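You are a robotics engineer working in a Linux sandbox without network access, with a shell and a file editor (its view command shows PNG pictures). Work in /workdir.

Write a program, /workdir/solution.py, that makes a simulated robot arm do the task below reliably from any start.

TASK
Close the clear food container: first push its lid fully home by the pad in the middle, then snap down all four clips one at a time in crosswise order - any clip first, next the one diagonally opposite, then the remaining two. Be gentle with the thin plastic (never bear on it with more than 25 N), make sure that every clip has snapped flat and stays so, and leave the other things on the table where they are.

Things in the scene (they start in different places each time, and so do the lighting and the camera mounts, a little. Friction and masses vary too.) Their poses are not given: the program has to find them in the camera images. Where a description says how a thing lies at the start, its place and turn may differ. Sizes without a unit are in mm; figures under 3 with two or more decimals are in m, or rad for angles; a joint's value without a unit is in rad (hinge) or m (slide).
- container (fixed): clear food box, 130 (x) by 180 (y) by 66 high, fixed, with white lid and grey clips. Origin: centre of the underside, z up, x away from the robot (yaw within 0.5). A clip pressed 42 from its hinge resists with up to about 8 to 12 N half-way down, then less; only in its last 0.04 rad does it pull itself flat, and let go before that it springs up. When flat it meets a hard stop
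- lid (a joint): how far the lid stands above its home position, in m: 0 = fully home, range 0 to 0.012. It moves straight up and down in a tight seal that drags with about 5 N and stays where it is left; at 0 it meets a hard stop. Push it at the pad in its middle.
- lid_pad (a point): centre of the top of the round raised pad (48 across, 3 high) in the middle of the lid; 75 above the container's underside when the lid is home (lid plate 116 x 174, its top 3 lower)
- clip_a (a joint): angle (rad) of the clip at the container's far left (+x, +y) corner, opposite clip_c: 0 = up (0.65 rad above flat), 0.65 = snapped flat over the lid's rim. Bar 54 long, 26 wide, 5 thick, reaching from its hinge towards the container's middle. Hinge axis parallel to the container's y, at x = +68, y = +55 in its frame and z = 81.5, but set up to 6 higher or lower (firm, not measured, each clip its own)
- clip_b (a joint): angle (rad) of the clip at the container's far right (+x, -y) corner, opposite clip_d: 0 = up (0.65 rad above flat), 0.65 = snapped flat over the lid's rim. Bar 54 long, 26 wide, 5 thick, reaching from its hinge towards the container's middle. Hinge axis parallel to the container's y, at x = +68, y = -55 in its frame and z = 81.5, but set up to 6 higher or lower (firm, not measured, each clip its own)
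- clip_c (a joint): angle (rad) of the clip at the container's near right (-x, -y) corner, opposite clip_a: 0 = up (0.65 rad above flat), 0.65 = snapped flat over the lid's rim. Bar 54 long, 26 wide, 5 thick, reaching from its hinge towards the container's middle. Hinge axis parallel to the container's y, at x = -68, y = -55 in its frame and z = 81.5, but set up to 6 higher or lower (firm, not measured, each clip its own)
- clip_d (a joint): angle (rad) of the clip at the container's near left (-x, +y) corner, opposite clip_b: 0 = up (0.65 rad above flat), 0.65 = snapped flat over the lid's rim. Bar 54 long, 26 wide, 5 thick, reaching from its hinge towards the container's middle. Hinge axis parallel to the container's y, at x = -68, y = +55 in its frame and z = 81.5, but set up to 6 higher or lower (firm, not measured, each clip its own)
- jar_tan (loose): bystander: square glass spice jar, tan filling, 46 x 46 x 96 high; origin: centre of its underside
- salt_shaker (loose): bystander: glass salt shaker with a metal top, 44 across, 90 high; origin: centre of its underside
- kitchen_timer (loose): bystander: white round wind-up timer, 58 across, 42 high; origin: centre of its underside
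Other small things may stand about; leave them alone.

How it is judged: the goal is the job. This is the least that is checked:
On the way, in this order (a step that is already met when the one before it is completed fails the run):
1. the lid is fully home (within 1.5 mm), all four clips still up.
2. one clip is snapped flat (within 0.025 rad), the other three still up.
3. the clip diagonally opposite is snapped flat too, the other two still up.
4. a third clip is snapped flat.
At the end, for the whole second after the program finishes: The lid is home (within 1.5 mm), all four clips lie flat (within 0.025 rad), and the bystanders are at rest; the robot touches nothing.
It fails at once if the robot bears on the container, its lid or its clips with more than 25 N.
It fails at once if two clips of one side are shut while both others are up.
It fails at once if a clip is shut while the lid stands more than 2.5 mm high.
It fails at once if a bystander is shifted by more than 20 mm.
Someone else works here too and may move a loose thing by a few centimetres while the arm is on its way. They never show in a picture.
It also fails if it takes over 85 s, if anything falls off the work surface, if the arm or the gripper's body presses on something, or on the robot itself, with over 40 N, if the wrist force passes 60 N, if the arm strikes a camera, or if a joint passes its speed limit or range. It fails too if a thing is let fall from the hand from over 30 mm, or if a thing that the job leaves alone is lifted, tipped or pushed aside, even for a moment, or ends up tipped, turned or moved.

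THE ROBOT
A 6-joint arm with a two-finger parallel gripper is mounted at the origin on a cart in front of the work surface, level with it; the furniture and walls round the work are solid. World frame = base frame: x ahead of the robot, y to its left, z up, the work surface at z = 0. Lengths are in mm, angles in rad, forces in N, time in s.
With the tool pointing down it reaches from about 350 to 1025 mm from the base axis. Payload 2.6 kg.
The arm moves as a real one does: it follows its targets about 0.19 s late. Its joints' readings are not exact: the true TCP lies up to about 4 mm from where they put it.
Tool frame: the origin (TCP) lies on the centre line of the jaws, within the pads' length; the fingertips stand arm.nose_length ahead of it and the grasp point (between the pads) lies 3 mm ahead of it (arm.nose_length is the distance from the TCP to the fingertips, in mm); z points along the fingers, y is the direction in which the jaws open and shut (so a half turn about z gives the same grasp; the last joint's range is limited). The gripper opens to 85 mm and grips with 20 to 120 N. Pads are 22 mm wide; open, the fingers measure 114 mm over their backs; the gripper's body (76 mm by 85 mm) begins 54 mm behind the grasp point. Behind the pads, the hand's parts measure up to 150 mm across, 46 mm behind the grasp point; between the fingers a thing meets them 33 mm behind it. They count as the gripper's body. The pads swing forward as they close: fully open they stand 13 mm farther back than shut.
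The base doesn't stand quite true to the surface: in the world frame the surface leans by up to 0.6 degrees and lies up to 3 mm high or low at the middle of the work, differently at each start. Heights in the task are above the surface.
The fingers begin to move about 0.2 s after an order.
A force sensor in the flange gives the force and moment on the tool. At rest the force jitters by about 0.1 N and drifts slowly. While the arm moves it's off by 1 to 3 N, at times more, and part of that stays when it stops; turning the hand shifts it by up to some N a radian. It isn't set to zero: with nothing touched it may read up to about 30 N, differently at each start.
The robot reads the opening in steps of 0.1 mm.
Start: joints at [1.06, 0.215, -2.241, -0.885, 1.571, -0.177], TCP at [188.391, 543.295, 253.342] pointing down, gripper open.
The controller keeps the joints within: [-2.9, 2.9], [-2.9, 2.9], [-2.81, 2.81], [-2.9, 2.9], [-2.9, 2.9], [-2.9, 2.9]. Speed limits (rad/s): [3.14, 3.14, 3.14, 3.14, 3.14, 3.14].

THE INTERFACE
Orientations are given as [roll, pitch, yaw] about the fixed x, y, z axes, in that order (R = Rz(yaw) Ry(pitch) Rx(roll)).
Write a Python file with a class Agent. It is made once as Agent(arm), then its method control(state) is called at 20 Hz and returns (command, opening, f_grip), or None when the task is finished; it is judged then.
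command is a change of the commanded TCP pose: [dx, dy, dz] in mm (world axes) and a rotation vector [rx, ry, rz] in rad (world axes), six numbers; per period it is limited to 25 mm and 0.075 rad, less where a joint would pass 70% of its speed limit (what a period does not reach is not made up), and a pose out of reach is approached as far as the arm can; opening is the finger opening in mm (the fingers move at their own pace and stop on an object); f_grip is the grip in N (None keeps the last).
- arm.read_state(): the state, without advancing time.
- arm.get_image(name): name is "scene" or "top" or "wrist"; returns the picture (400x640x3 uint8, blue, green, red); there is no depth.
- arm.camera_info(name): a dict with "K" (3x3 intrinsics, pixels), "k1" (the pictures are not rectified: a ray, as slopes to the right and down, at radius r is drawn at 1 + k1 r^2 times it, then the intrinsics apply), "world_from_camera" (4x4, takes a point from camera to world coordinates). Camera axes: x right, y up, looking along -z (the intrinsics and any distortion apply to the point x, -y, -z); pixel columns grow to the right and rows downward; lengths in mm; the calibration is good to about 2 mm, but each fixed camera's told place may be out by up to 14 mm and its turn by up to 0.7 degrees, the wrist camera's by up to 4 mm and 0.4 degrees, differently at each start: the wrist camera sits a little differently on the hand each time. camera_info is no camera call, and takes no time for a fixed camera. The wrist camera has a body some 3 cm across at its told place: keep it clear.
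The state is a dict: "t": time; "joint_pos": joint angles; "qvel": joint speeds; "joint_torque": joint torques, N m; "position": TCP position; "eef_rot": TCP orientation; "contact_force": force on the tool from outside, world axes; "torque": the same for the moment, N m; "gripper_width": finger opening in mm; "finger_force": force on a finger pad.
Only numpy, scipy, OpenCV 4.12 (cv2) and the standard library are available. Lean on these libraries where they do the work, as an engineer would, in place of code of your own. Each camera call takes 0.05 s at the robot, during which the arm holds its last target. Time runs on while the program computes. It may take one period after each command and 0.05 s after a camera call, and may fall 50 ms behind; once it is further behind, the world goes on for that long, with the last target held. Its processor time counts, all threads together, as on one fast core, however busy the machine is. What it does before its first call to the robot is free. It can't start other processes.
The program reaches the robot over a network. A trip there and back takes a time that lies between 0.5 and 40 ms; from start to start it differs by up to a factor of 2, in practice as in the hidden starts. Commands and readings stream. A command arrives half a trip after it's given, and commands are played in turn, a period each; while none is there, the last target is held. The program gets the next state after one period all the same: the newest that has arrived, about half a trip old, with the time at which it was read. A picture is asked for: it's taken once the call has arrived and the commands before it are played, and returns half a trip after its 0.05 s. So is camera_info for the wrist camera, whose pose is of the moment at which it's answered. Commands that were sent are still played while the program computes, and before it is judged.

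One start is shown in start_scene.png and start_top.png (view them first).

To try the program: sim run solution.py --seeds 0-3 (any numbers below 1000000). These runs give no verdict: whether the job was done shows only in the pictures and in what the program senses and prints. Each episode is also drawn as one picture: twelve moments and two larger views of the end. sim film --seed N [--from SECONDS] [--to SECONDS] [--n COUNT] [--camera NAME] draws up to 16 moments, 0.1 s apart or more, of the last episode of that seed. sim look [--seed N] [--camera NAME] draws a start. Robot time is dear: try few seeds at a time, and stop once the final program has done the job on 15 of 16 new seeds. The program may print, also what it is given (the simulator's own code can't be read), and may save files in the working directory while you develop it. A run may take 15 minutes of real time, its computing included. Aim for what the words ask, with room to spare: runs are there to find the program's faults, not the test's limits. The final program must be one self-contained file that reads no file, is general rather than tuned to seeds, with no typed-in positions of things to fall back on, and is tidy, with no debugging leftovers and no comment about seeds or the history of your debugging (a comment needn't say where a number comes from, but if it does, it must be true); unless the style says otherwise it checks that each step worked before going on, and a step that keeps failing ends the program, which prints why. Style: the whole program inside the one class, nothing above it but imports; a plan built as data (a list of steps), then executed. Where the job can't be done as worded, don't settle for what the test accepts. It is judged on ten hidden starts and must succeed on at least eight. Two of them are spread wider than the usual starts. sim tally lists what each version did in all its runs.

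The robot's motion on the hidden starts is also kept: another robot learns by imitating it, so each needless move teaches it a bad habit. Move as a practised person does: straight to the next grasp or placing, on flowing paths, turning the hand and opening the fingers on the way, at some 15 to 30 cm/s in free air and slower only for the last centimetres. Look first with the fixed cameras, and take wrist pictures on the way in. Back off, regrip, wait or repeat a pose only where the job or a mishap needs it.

View /workdir/start_scene.png

View /workdir/start_top.png

```bash
cd /workdir; ls -la; sim --help; sim run --help; sim look --help; sim film --help; nproc; python3 -c "import cv2,scipy;print(cv2.__version__,scipy.__version__)"
```

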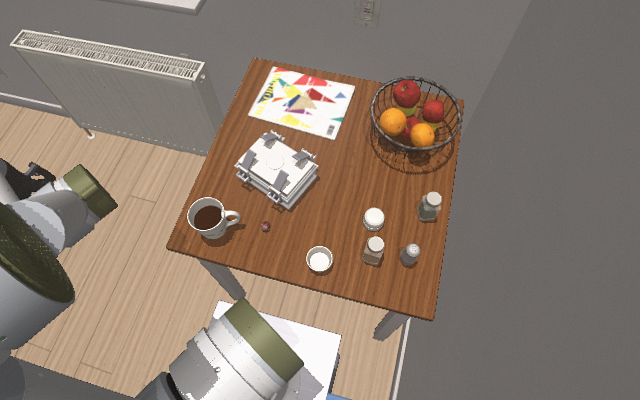

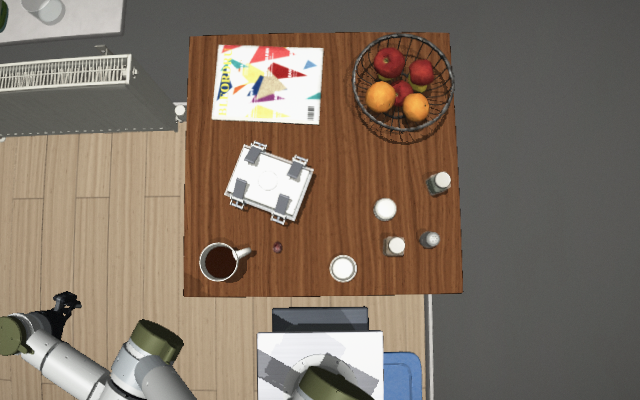

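```text
total 760
drwxr-xr-x  3 agent agent   4096 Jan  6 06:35 .
drwxr-xr-x 23 root  root    4096 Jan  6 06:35 ..
drwxr-xr-x  2 agent agent   4096 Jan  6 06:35 pics
-rw-r--r--  1 agent agent 406342 Jan  1  1970 start_scene.png
-rw-r--r--  1 agent agent 353232 Jan  1  1970 start_top.png
usage: sim [-h] {run,look,film,tally} ...

positional arguments:
  {run,look,film,tally}

options:
  -h, --help            show this help message and exit
usage: sim run [-h] [--seeds SEEDS] [--film] program

positional arguments:
  program

options:
  -h, --help     show this help message and exit
  --seeds SEEDS
  --film
usage: sim look [-h] [--seed SEED] [--camera CAMERA]

options:
  -h, --help       show this help message and exit
  --seed SEED
  --camera CAMERA
usage: sim film [-h] [--seed SEED] [--from START] [--to STOP] [--n N]
                [--camera CAMERA]

options:
  -h, --help       show this help message and exit
  --seed SEED
  --from START
  --to STOP
  --n N
  --camera CAMERA
4
4.12.0 1.16.1
```

```bash
cd /workdir; for s in 0 1 2 3 4 5; do sim look --seed $s --camera top; done; sim look --seed 0 --camera wrist; sim look --seed 0; ls pics; sim tally
```

```text
picture: /workdir/pics/look_1.png
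picture: /workdir/pics/look_2.png
picture: /workdir/pics/look_3.png
picture: /workdir/pics/look_4.png
picture: /workdir/pics/look_5.png
picture: /workdir/pics/look_6.png
picture: /workdir/pics/look_7.png
picture: /workdir/pics/look_8.png
look_1.png
look_2.png
look_3.png
look_4.png
look_5.png
look_6.png
look_7.png
look_8.png
no runs yet
```

```bash
cd /workdir; python3 -c "
import cv2,numpy as np
I=[cv2.imread(f'pics/look_{i}.png') for i in range(1,9)]
print([i.shape for i in I])
I=[cv2.resize(i,(640,400)) for i in I]
cv2.imwrite('m.png',np.vstack([np.hstack(I[i:i+2]) for i in range(0,8,2)]))"
```

View /workdir/m.png

```text
[(400, 640, 3), (400, 640, 3), (400, 640, 3), (400, 640, 3), (400, 640, 3), (400, 640, 3), (400, 640, 3), (400, 640, 3)]
```

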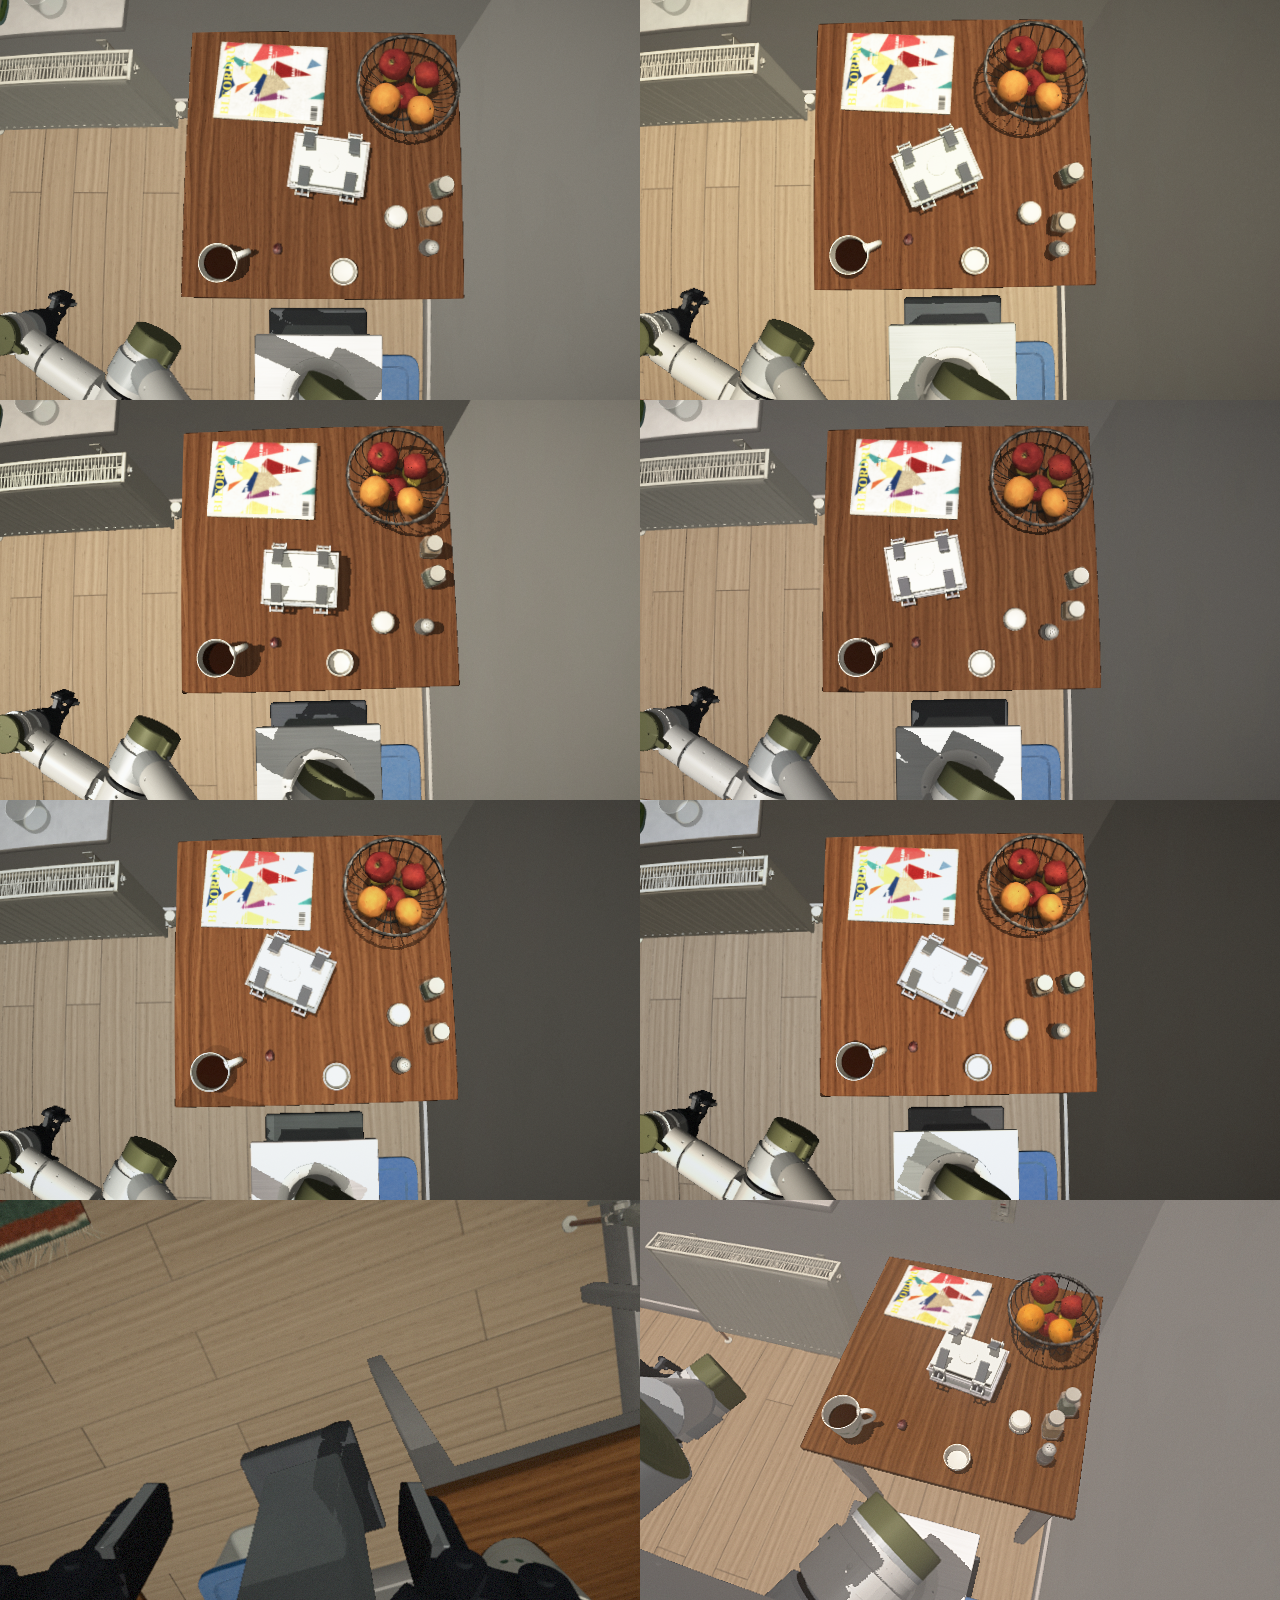

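```bash
cd /workdir; mkdir -p d; cat > probe.py <<'E'
import numpy as np, cv2, pickle
np.set_printoptions(precision=4,suppress=True)
class Agent:
    def __init__(s,arm):
        s.arm=arm
        print(arm.nose_length, [a for a in dir(arm) if a[0]!='_'])
        print(arm.read_state())
        D={}
        for n in ['top','scene','wrist']:
            D[n]=(arm.get_image(n),arm.camera_info(n)); print(n,D[n][1])
        pickle.dump(D,open('d/probe.pkl','wb'))
    def control(s,st):
        return None
E
sim run probe.py --seeds 0; python3 -c "
import cv2,numpy as np
a=cv2.imread('start_top.png')[125:235,210:330];b=cv2.imread('start_scene.png')[115:225,215:335]
cv2.imwrite('m.png',cv2.resize(np.hstack([a,b]),None,fx=6,fy=6,interpolation=cv2.INTER_CUBIC))"
```

View /workdir/m.png

```text
seed 0: ran (1.53 s)
  peaks (forces smoothed over 0.04 s; joint_speed as a share of its limit): {'wrist_N': 0.06, 'joint_speed': 0.0}
  printed:
    22.0 ['MotionError', 'camera_info', 'get_image', 'nose_length', 'read_state']
    {'t': 0.0, 'joint_pos': array([ 1.0595,  0.215 , -2.241 , -0.8805,  1.5708, -0.1776]), 'qvel': array([ 0.0018, -0.0009, -0.0007, -0.0003, -0.0003, -0.0001]), 'joint_torque': array([  0.0191, -57.294 ,  31.2858,  -6.6506,  -0.0099,   0.0248]), 'position': array([187.8588, 542.3585, 252.1692]), 'eef_rot': array([-3.1407,  0.0047,  1.2371]), 'contact_force': array([ 2.3716,  4.1106, -6.8568]), 'torque': array([ 0.1021, -0.1353, -0.0452]), 'finger_force': 0.0, 'gripper_width': 85.44500000000001}
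    top {'K': array([[548.094 ,   0.    , 317.0779],
           [  0.    , 548.094 , 200.1435],
           [  0.    ,   0.    ,   1.    ]]), 'k1': -0.1871097455549385, 'world_from_camera': array([[  -0.003 ,    0.9928,   -0.1194,  329.4686],
           [  -1.    ,   -0.0035,   -0.0039,   -0.2572],
           [  -0.0043,    0.1194,    0.9928, 1390.9403],
           [   0.    ,    0.    ,    0.    ,    1.    ]])}
    scene {'K': array([[407.5865,   0.    , 317.6981],
           [  0.    , 407.5865, 193.7242],
           [  0.    ,   0.    ,   1.    ]]), 'k1': -0.07234552231712939, 'world_from_camera': array([[   0.2514,    0.8615,   -0.4412,   -6.6996],
           [  -0.9675,    0.2101,   -0.141 , -172.7847],
           [  -0.0288,    0.4623,    0.8863, 1000.4176],
           [   0.    ,    0.    ,    0.    ,    1.    ]])}
    wrist {'K': array([[398.1531,   0.    , 321.6676],
           [  0.    , 398.1531, 196.436 ],
           [  0.    ,   0.    ,   1.    ]]), 'k1': -0.014826651839096282, 'world_from_camera': array([[  0.9447,   0.3097,   0.1082, 230.5304],
           [ -0.3281,   0.8919,   0.3113, 618.121 ],
           [ -0.0001,  -0.3296,   0.9441, 372.2529],
           [  0.    ,   0.    ,   0.    ,   1.    ]])}
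1 run
```

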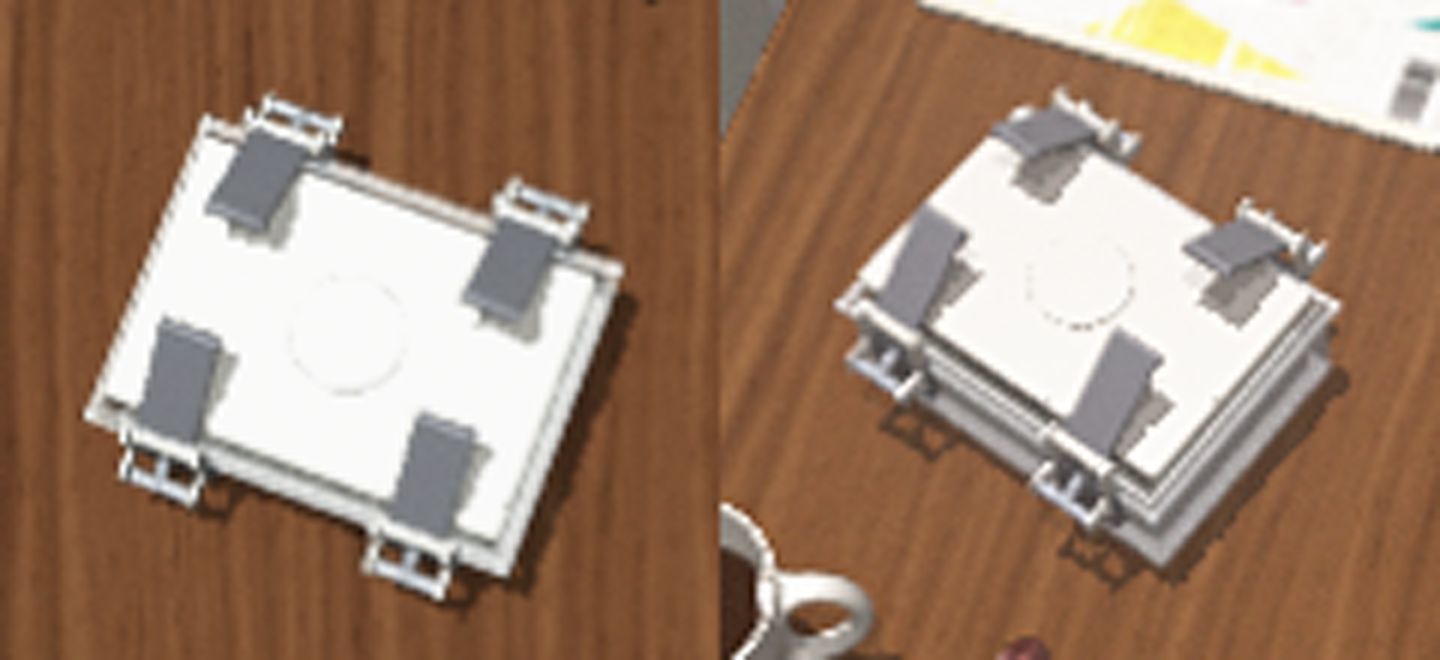

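```bash
cd /workdir; cat > probe.py <<'E'
import numpy as np, cv2, pickle, time
from scipy.spatial.transform import Rotation as Rot
np.set_printoptions(precision=3,suppress=True)
def project(c,P):
    T=c['world_from_camera'];q=(P-T[:3,3])@T[:3,:3]
    s=np.stack([q[...,0],-q[...,1]],-1)/-q[...,2:]
    s=s*(1+c['k1']*(s**2).sum(-1,keepdims=True));K=c['K']
    return s*[K[0,0],K[1,1]]+K[:2,2]
def coarse(im,c):
    r=3.;xs=np.arange(250,950,r);ys=np.arange(-400,400,r)
    X,Y=np.meshgrid(xs,ys,indexing='ij')
    uv=project(c,np.stack([X,Y,X*0+88],-1)).astype('f4')
    g=cv2.remap(im.min(2),uv,None,cv2.INTER_LINEAR).astype('f4')
    a=np.arange(-40,41)*r;U,V=np.meshgrid(a,a,indexing='ij');best=(-1,)
    for yaw in np.arange(-.9,.91,.05):
        u=abs(U*np.cos(yaw)+V*np.sin(yaw));v=abs(-U*np.sin(yaw)+V*np.cos(yaw))
        t=np.where((u<66)&(v<91),1.,0);t[(u>25)&(u<68)&(abs(v-55)<13)]=.3
        m=cv2.matchTemplate(g,t.astype('f4'),cv2.TM_CCOEFF_NORMED)
        _,s,_,l=cv2.minMaxLoc(m)
        if s>best[0]:best=(s,xs[l[1]+40],ys[l[0]+40],yaw)
    return best
class Agent:
    def __init__(s,arm):
        s.arm=arm;s.g=s.run();next(s.g)
    def control(s,st):
        try:return s.g.send(st)
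        except StopIteration:return None
    def move(s,p,yaw,T):
        p0=s.p.copy();R0=s.R;rv=(Rot.from_euler('xyz',[np.pi,0,yaw])*R0.inv()).as_rotvec();n=int(T*20);u0=0
        for i in range(1,n+1):
            u=i/n;u=u*u*(3-2*u)
            s.st=yield (np.r_[(p-p0)*(u-u0),rv*(u-u0)],0,40);u0=u
            s.log.append((s.st,p0+(p-p0)*u))
        s.p=np.array(p,float);s.R=Rot.from_rotvec(rv)*R0
    def run(s):
        s.st=yield
        s.log=[];a=s.arm;s.p=s.st['position'].copy();s.R=Rot.from_euler('xyz',s.st['eef_rot'])
        D={'top':(a.get_image('top'),a.camera_info('top')),'scene':(a.get_image('scene'),a.camera_info('scene'))}
        t=time.process_time();b=coarse(*D['top']);print(b,time.process_time()-t);D['b']=b
        _,x,y,yaw=b;D['w']=[]
        for dy,z,T in [(60,250,2.5),(0,220,.8),(0,170,.8)]:
            p=np.array([x,y+dy,z])
            yield from s.move(p,yaw+np.pi/2,T)
            yield from s.move(p,yaw+np.pi/2,.6)
            t0=a.read_state()['t'];im=a.get_image('wrist');t1=a.read_state()['t'];c=a.camera_info('wrist');st=a.read_state()
            print(t0,t1,st['t'],st['position']-p,st['eef_rot'],st['contact_force'],st['gripper_width'])
            D['w'].append((im,c,st))
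        D['log']=s.log
        pickle.dump(D,open('d/p_%d_%d.pkl'%(x,y),'wb'))
E
sim run probe.py --seeds 0-2; python3 -c "
import cv2,numpy as np,glob,pickle
cv2.imwrite('m.png',np.vstack([np.hstack([w[0] for w in pickle.load(open(f,'rb'))['w']]) for f in sorted(glob.glob('d/p_*'))]))"
```

View /workdir/m.png

```text
seed 0: ran (7.64 s)
  peaks (forces smoothed over 0.04 s; joint_speed as a share of its limit): {'wrist_N': 0.97, 'joint_speed': 0.29}
  printed:
    (0.8389875292778015, np.float64(574.0), np.float64(-22.0), np.float64(-0.14999999999999936)) 0.04323159700000001
    3.2333 3.3167 3.3333 [0.456 1.135 1.212] [ 3.141 -0.005  1.421] [ 1.43   4.557 -6.994] 0.0
    4.7333 4.8167 4.8333 [0.584 1.064 1.278] [ 3.141 -0.005  1.421] [ 0.977  4.417 -7.179] 0.0
    6.2333 6.3167 6.3333 [0.603 0.869 1.326] [ 3.14  -0.005  1.421] [ 1.504  4.359 -7.009] 0.0
seed 1: ran (7.55 s)
  peaks (forces smoothed over 0.04 s; joint_speed as a share of its limit): {'wrist_N': 0.91, 'joint_speed': 0.36}
  printed:
    (0.9129913449287415, np.float64(526.0), np.float64(47.0), np.float64(0.40000000000000113)) 0.04410994600000001
    3.2167 3.2833 3.2917 [0.533 1.057 1.283] [ 3.14  -0.005  1.971] [ 1.967 -1.274 -1.69 ] 0.0
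    4.6917 4.7583 4.7667 [0.658 1.115 1.311] [ 3.14  -0.005  1.971] [ 1.51  -1.1   -1.989] 0.0
    6.1667 6.2333 6.2417 [0.706 0.867 1.379] [ 3.14  -0.005  1.971] [ 1.562 -1.976 -1.318] 0.0
seed 2: ran (7.57 s)
  peaks (forces smoothed over 0.04 s; joint_speed as a share of its limit): {'wrist_N': 1.04, 'joint_speed': 0.27}
  printed:
    (0.8915510773658752, np.float64(529.0), np.float64(35.0), np.float64(-0.09999999999999931)) 0.036748223999999996
    3.225 3.2917 3.3083 [0.733 1.525 4.692] [ 3.139 -0.011  1.471] [ 0.044 -1.671 -6.295] 0.0
    4.7083 4.775 4.7917 [0.839 1.611 4.711] [ 3.14  -0.011  1.471] [ 0.87  -0.731 -5.603] 0.0
    6.1917 6.25 6.2667 [0.93  1.36  4.842] [ 3.139 -0.011  1.471] [ 0.239 -1.66  -5.583] 0.0
seed 0 drawn, picture: /workdir/pics/film_4_0.png
seed 1 drawn, picture: /workdir/pics/film_4_1.png
seed 2 drawn, picture: /workdir/pics/film_4_2.png
3 run
```

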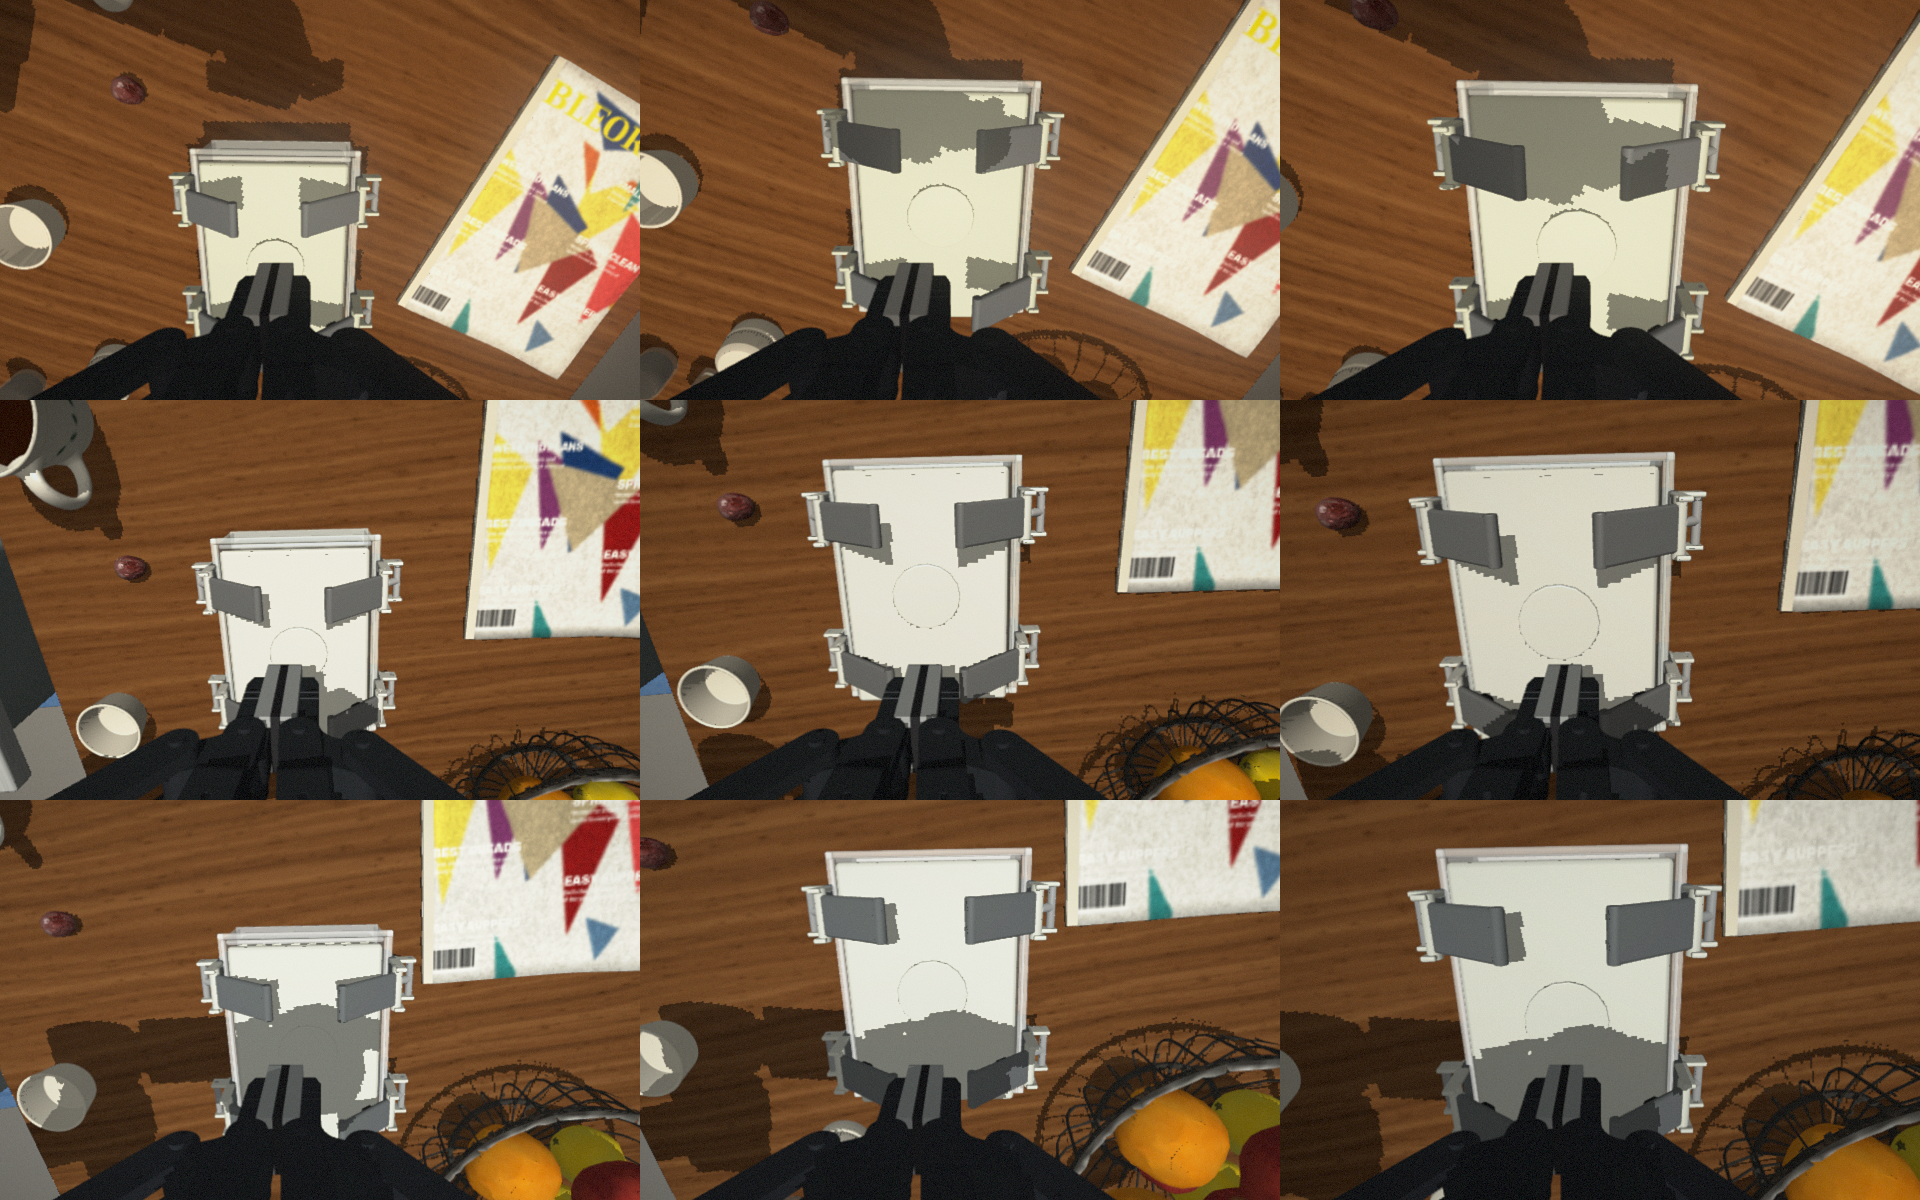

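```bash
cd /workdir; python3 -c "
import cv2,numpy as np,glob,pickle
np.set_printoptions(precision=2,suppress=True,linewidth=150)
F=sorted(glob.glob('d/p_*'));print(F)
Ds=[pickle.load(open(f,'rb')) for f in F]
cv2.imwrite('m.png',cv2.resize(np.hstack([Ds[i]['w'][1][0][30:350,150:440] for i in (0,1)]),None,fx=3.3,fy=3.3,interpolation=cv2.INTER_CUBIC))
from scipy.spatial.transform import Rotation as R
for D in Ds:
  for im,c,st in D['w']:
    r=R.from_euler('xyz',st['eef_rot']).as_matrix();T=c['world_from_camera']
    print(r.T@(T[:3,3]-st['position']),R.from_matrix(r.T@T[:3,:3]).as_rotvec()*57.3)
for st,p in Ds[1]['log'][:110:2]: print(round(st['t'],3),st['position'],st['position']-p,st['contact_force'],st['eef_rot']*57.3,st['gripper_width'])
"
```

View /workdir/m.png

```text
['d/p_526_47.pkl', 'd/p_529_35.pkl', 'd/p_574_-22.pkl']
[  84.99   15.38 -120.42] [116.96 117.02  19.53]
[  84.98   15.37 -120.43] [116.96 117.02  19.52]
[  84.98   15.38 -120.43] [116.96 117.02  19.53]
[  84.99   15.37 -120.4 ] [116.96 117.02  19.53]
[  84.98   15.38 -120.46] [116.96 117.02  19.52]
[  84.97   15.37 -120.41] [116.96 117.02  19.53]
[  84.97   15.38 -120.43] [116.95 117.02  19.52]
[  85.     15.37 -120.43] [116.96 117.02  19.52]
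[  84.97   15.38 -120.44] [116.96 117.02  19.52]
0.175 [187.58 541.9  248.65] [-0.41  0.51 -0.06] [-0.45 -2.   -6.22] [-179.9     0.62   70.88] 85.44500000000001
0.275 [187.69 542.02 248.81] [-3.43  4.73  0.09] [-0.4  -1.97 -6.18] [-179.91    0.6    70.88] 85.44500000000001
0.375 [188.41 541.6  248.88] [-8.73 12.18  0.14] [-0.96 -1.23 -7.98] [-179.89    0.6    70.95] 81.995
0.475 [193.08 538.65 251.88] [-12.7   20.55   3.11] [ 0.04  0.04 -6.12] [-179.97    0.2    71.16] 68.655
0.575 [199.22 529.72 252.36] [-17.57  26.02   3.54] [-0.47 -0.23 -5.77] [-179.98    0.13   71.41] 54.050000000000004
0.675 [208.19 517.79 252.96] [-21.69  31.24   4.1 ] [-0.55 -0.28 -7.03] [-180.      0.05   71.72] 38.754999999999995
0.775 [219.5  503.37 253.36] [-25.32  36.37   4.44] [-0.6  -2.02 -5.53] [-180.01   -0.     72.12] 22.884999999999998
0.875 [232.81 486.26 253.59] [-28.51  40.87   4.6 ] [ 1.29 -1.66 -5.63] [180.01  -0.04  72.62] 7.13
0.975 [247.91 466.8  253.84] [-31.24  44.73   4.79] [-0.6  -0.58 -3.85] [179.99  -0.08  73.2 ] 0.0
1.075 [264.53 445.29 254.09] [-33.48  47.92   4.96] [-0.69 -2.2  -5.61] [179.96  -0.12  73.84] 0.0
1.175 [282.45 422.02 254.27] [-35.22  50.38   5.07] [-1.74 -1.88 -6.5 ] [179.93  -0.14  74.53] 0.0
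1.275 [301.39 397.4  254.51] [-36.46  52.18   5.23] [-1.44 -3.04 -5.01] [179.9   -0.18  75.26] 0.0
1.375 [321.03 371.75 254.68] [-37.26  53.29   5.33] [-0.28 -2.72 -7.8 ] [179.86  -0.2   76.03] 0.0
1.475 [341.2  345.37 254.85] [-37.53  53.67   5.42] [ 0.47 -1.08 -8.74] [179.82  -0.2   76.81] 0.0
1.575 [361.53 318.74 255.02] [-37.38  53.45   5.51] [-0.86  0.08 -5.79] [179.8   -0.22  77.6 ] 0.0
1.675 [381.78 292.18 255.16] [-36.79  52.62   5.58] [ 0.16 -0.97 -6.74] [179.8   -0.26  78.38] 0.0
1.775 [400.86 265.45 255.09] [-36.58  50.59   5.44] [ 0.02 -1.87 -6.59] [179.81  -0.27  79.14] 0.0
1.875 [418.5  239.56 255.62] [-36.76  48.03   5.9 ] [-0.7  -2.2  -4.99] [179.75  -0.33  79.92] 0.0
1.975 [437.48 215.18 256.52] [-34.29  45.25   6.74] [-1.35 -0.35 -7.91] [179.63  -0.4   80.64] 0.0
2.075 [455.4  192.14 257.08] [-31.3   41.76   7.24] [ 0.69 -1.44 -7.63] [179.52  -0.44  81.32] 0.0
2.175 [472.16 170.78 257.75] [-27.63  37.55   7.86] [ 0.16 -0.02 -6.38] [179.38  -0.48  81.95] 0.0
2.275 [486.98 151.36 258.  ] [-23.81  32.53   8.07] [ 0.94 -1.77 -6.29] [179.34  -0.49  82.52] 0.0
2.375 [499.68 134.33 257.87] [-19.76  26.81   7.91] [-1.04 -1.31 -6.29] [179.37  -0.48  83.02] 0.0
2.475 [510.37 120.03 257.81] [-15.09  20.39   7.83] [-0.84 -2.01 -6.82] [179.38  -0.47  83.43] 0.0
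2.575 [518.78 109.08 257.6 ] [-9.81 13.55  7.6 ] [-0.1  -1.29 -4.83] [179.44  -0.5   83.77] 0.0
2.675 [524.82 101.71 256.54] [-4.18  6.71  6.54] [-0.76 -1.46 -6.63] [179.61  -0.54  84.01] 0.0
2.775 [527.9   98.1  255.61] [-1.1   3.1   5.61] [ 0.34 -0.64 -6.72] [179.74  -0.57  84.15] 0.0
2.875 [528.94  97.05 255.05] [-0.06  2.05  5.05] [-0.47 -1.14 -6.66] [179.83  -0.59  84.25] 0.0
2.975 [529.33  96.82 254.85] [0.33 1.82 4.85] [-0.22 -1.15 -6.46] [179.86  -0.6   84.29] 0.0
3.075 [529.52  96.76 254.76] [0.52 1.76 4.76] [-0.32 -1.42 -6.48] [179.88  -0.61  84.31] 0.0
3.175 [529.62  96.65 254.69] [0.62 1.65 4.69] [-0.22 -1.33 -6.42] [179.89  -0.61  84.3 ] 0.0
3.358 [529.74  96.49 254.63] [0.74 2.16 4.97] [ 0.03 -1.46 -6.11] [179.9   -0.61  84.29] 0.0
3.458 [529.79  96.3  254.6 ] [0.79 6.84 7.36] [ 0.11 -1.22 -6.18] [179.9   -0.62  84.29] 0.0
3.558 [530.06  94.37 253.78] [ 1.06 13.29 10.74] [ 0.28 -0.5  -6.01] [179.99  -0.62  84.32] 0.0
3.658 [531.71  88.99 252.57] [ 2.71 18.39 14.77] [-0.2  -1.3  -6.01] [179.82  -0.63  84.32] 0.0
3.758 [531.26  80.74 247.97] [ 2.26 21.33 15.77] [-0.73 -0.4  -5.59] [179.84  -0.62  84.3 ] 0.0
3.858 [530.45  70.53 242.01] [ 1.45 21.61 15.05] [-0.03 -1.55 -4.78] [179.93  -0.61  84.27] 0.0
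3.958 [530.26  59.77 236.45] [ 1.26 19.24 13.68] [ 0.33 -1.06 -6.15] [179.94  -0.61  84.25] 0.0
4.058 [530.04  49.9  231.32] [ 1.04 14.22 10.99] [ 1.36 -1.47 -7.28] [179.96  -0.61  84.22] 0.0
4.158 [529.84  42.27 227.36] [0.84 7.27 7.36] [-1.53 -1.42 -5.92] [179.98  -0.6   84.21] 0.0
4.258 [529.78  38.19 225.3 ] [0.78 3.19 5.3 ] [ 0.82 -1.56 -6.15] [179.98  -0.6   84.21] 0.0
4.358 [529.93  36.89 224.98] [0.93 1.89 4.98] [ 0.35 -1.3  -6.11] [179.91  -0.6   84.25] 0.0
4.458 [530.01  36.77 224.98] [1.01 1.77 4.98] [ 0.55 -0.81 -5.57] [179.88  -0.64  84.28] 0.0
4.558 [529.97  36.74 224.95] [0.97 1.74 4.95] [ 0.69 -0.81 -5.58] [179.87  -0.64  84.3 ] 0.0
4.658 [529.88  36.71 224.83] [0.88 1.71 4.83] [ 0.74 -0.76 -5.46] [179.88  -0.64  84.31] 0.0
4.842 [529.85  36.57 224.72] [0.85 1.57 5.28] [ 0.94 -0.59 -5.71] [179.89  -0.64  84.29] 0.0
4.942 [529.94  36.51 224.68] [0.94 1.51 9.3 ] [ 0.84 -1.04 -5.51] [179.87  -0.64  84.29] 0.0
5.042 [530.26  36.49 223.5 ] [ 1.26  1.49 15.09] [-0.44 -1.05 -5.9 ] [179.79  -0.64  84.29] 0.0
5.142 [530.27  36.48 219.11] [ 1.27  1.48 19.45] [-0.45 -2.   -5.45] [179.79  -0.64  84.29] 0.0
5.242 [530.1   36.44 211.84] [ 1.1   1.44 21.51] [-0.12 -1.12 -6.12] [179.85  -0.64  84.28] 0.0
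5.342 [529.94  36.42 203.04] [ 0.94  1.42 21.44] [-0.3  -1.35 -6.02] [179.92  -0.64  84.28] 0.0
5.442 [529.87  36.38 193.92] [ 0.87  1.38 19.31] [-0.64 -0.86 -5.73] [179.96  -0.64  84.27] 0.0
5.542 [529.72  36.38 185.4 ] [ 0.72  1.38 14.83] [-1.19 -1.45 -5.64] [-180.01   -0.64   84.27] 0.0
5.642 [529.52  36.37 178.82] [0.52 1.37 8.82] [ 0.08 -0.69 -6.22] [-179.97   -0.64   84.26] 0.0
5.742 [529.52  36.37 175.49] [0.52 1.37 5.49] [ 0.31 -1.74 -5.94] [-179.99   -0.64   84.26] 0.0
```

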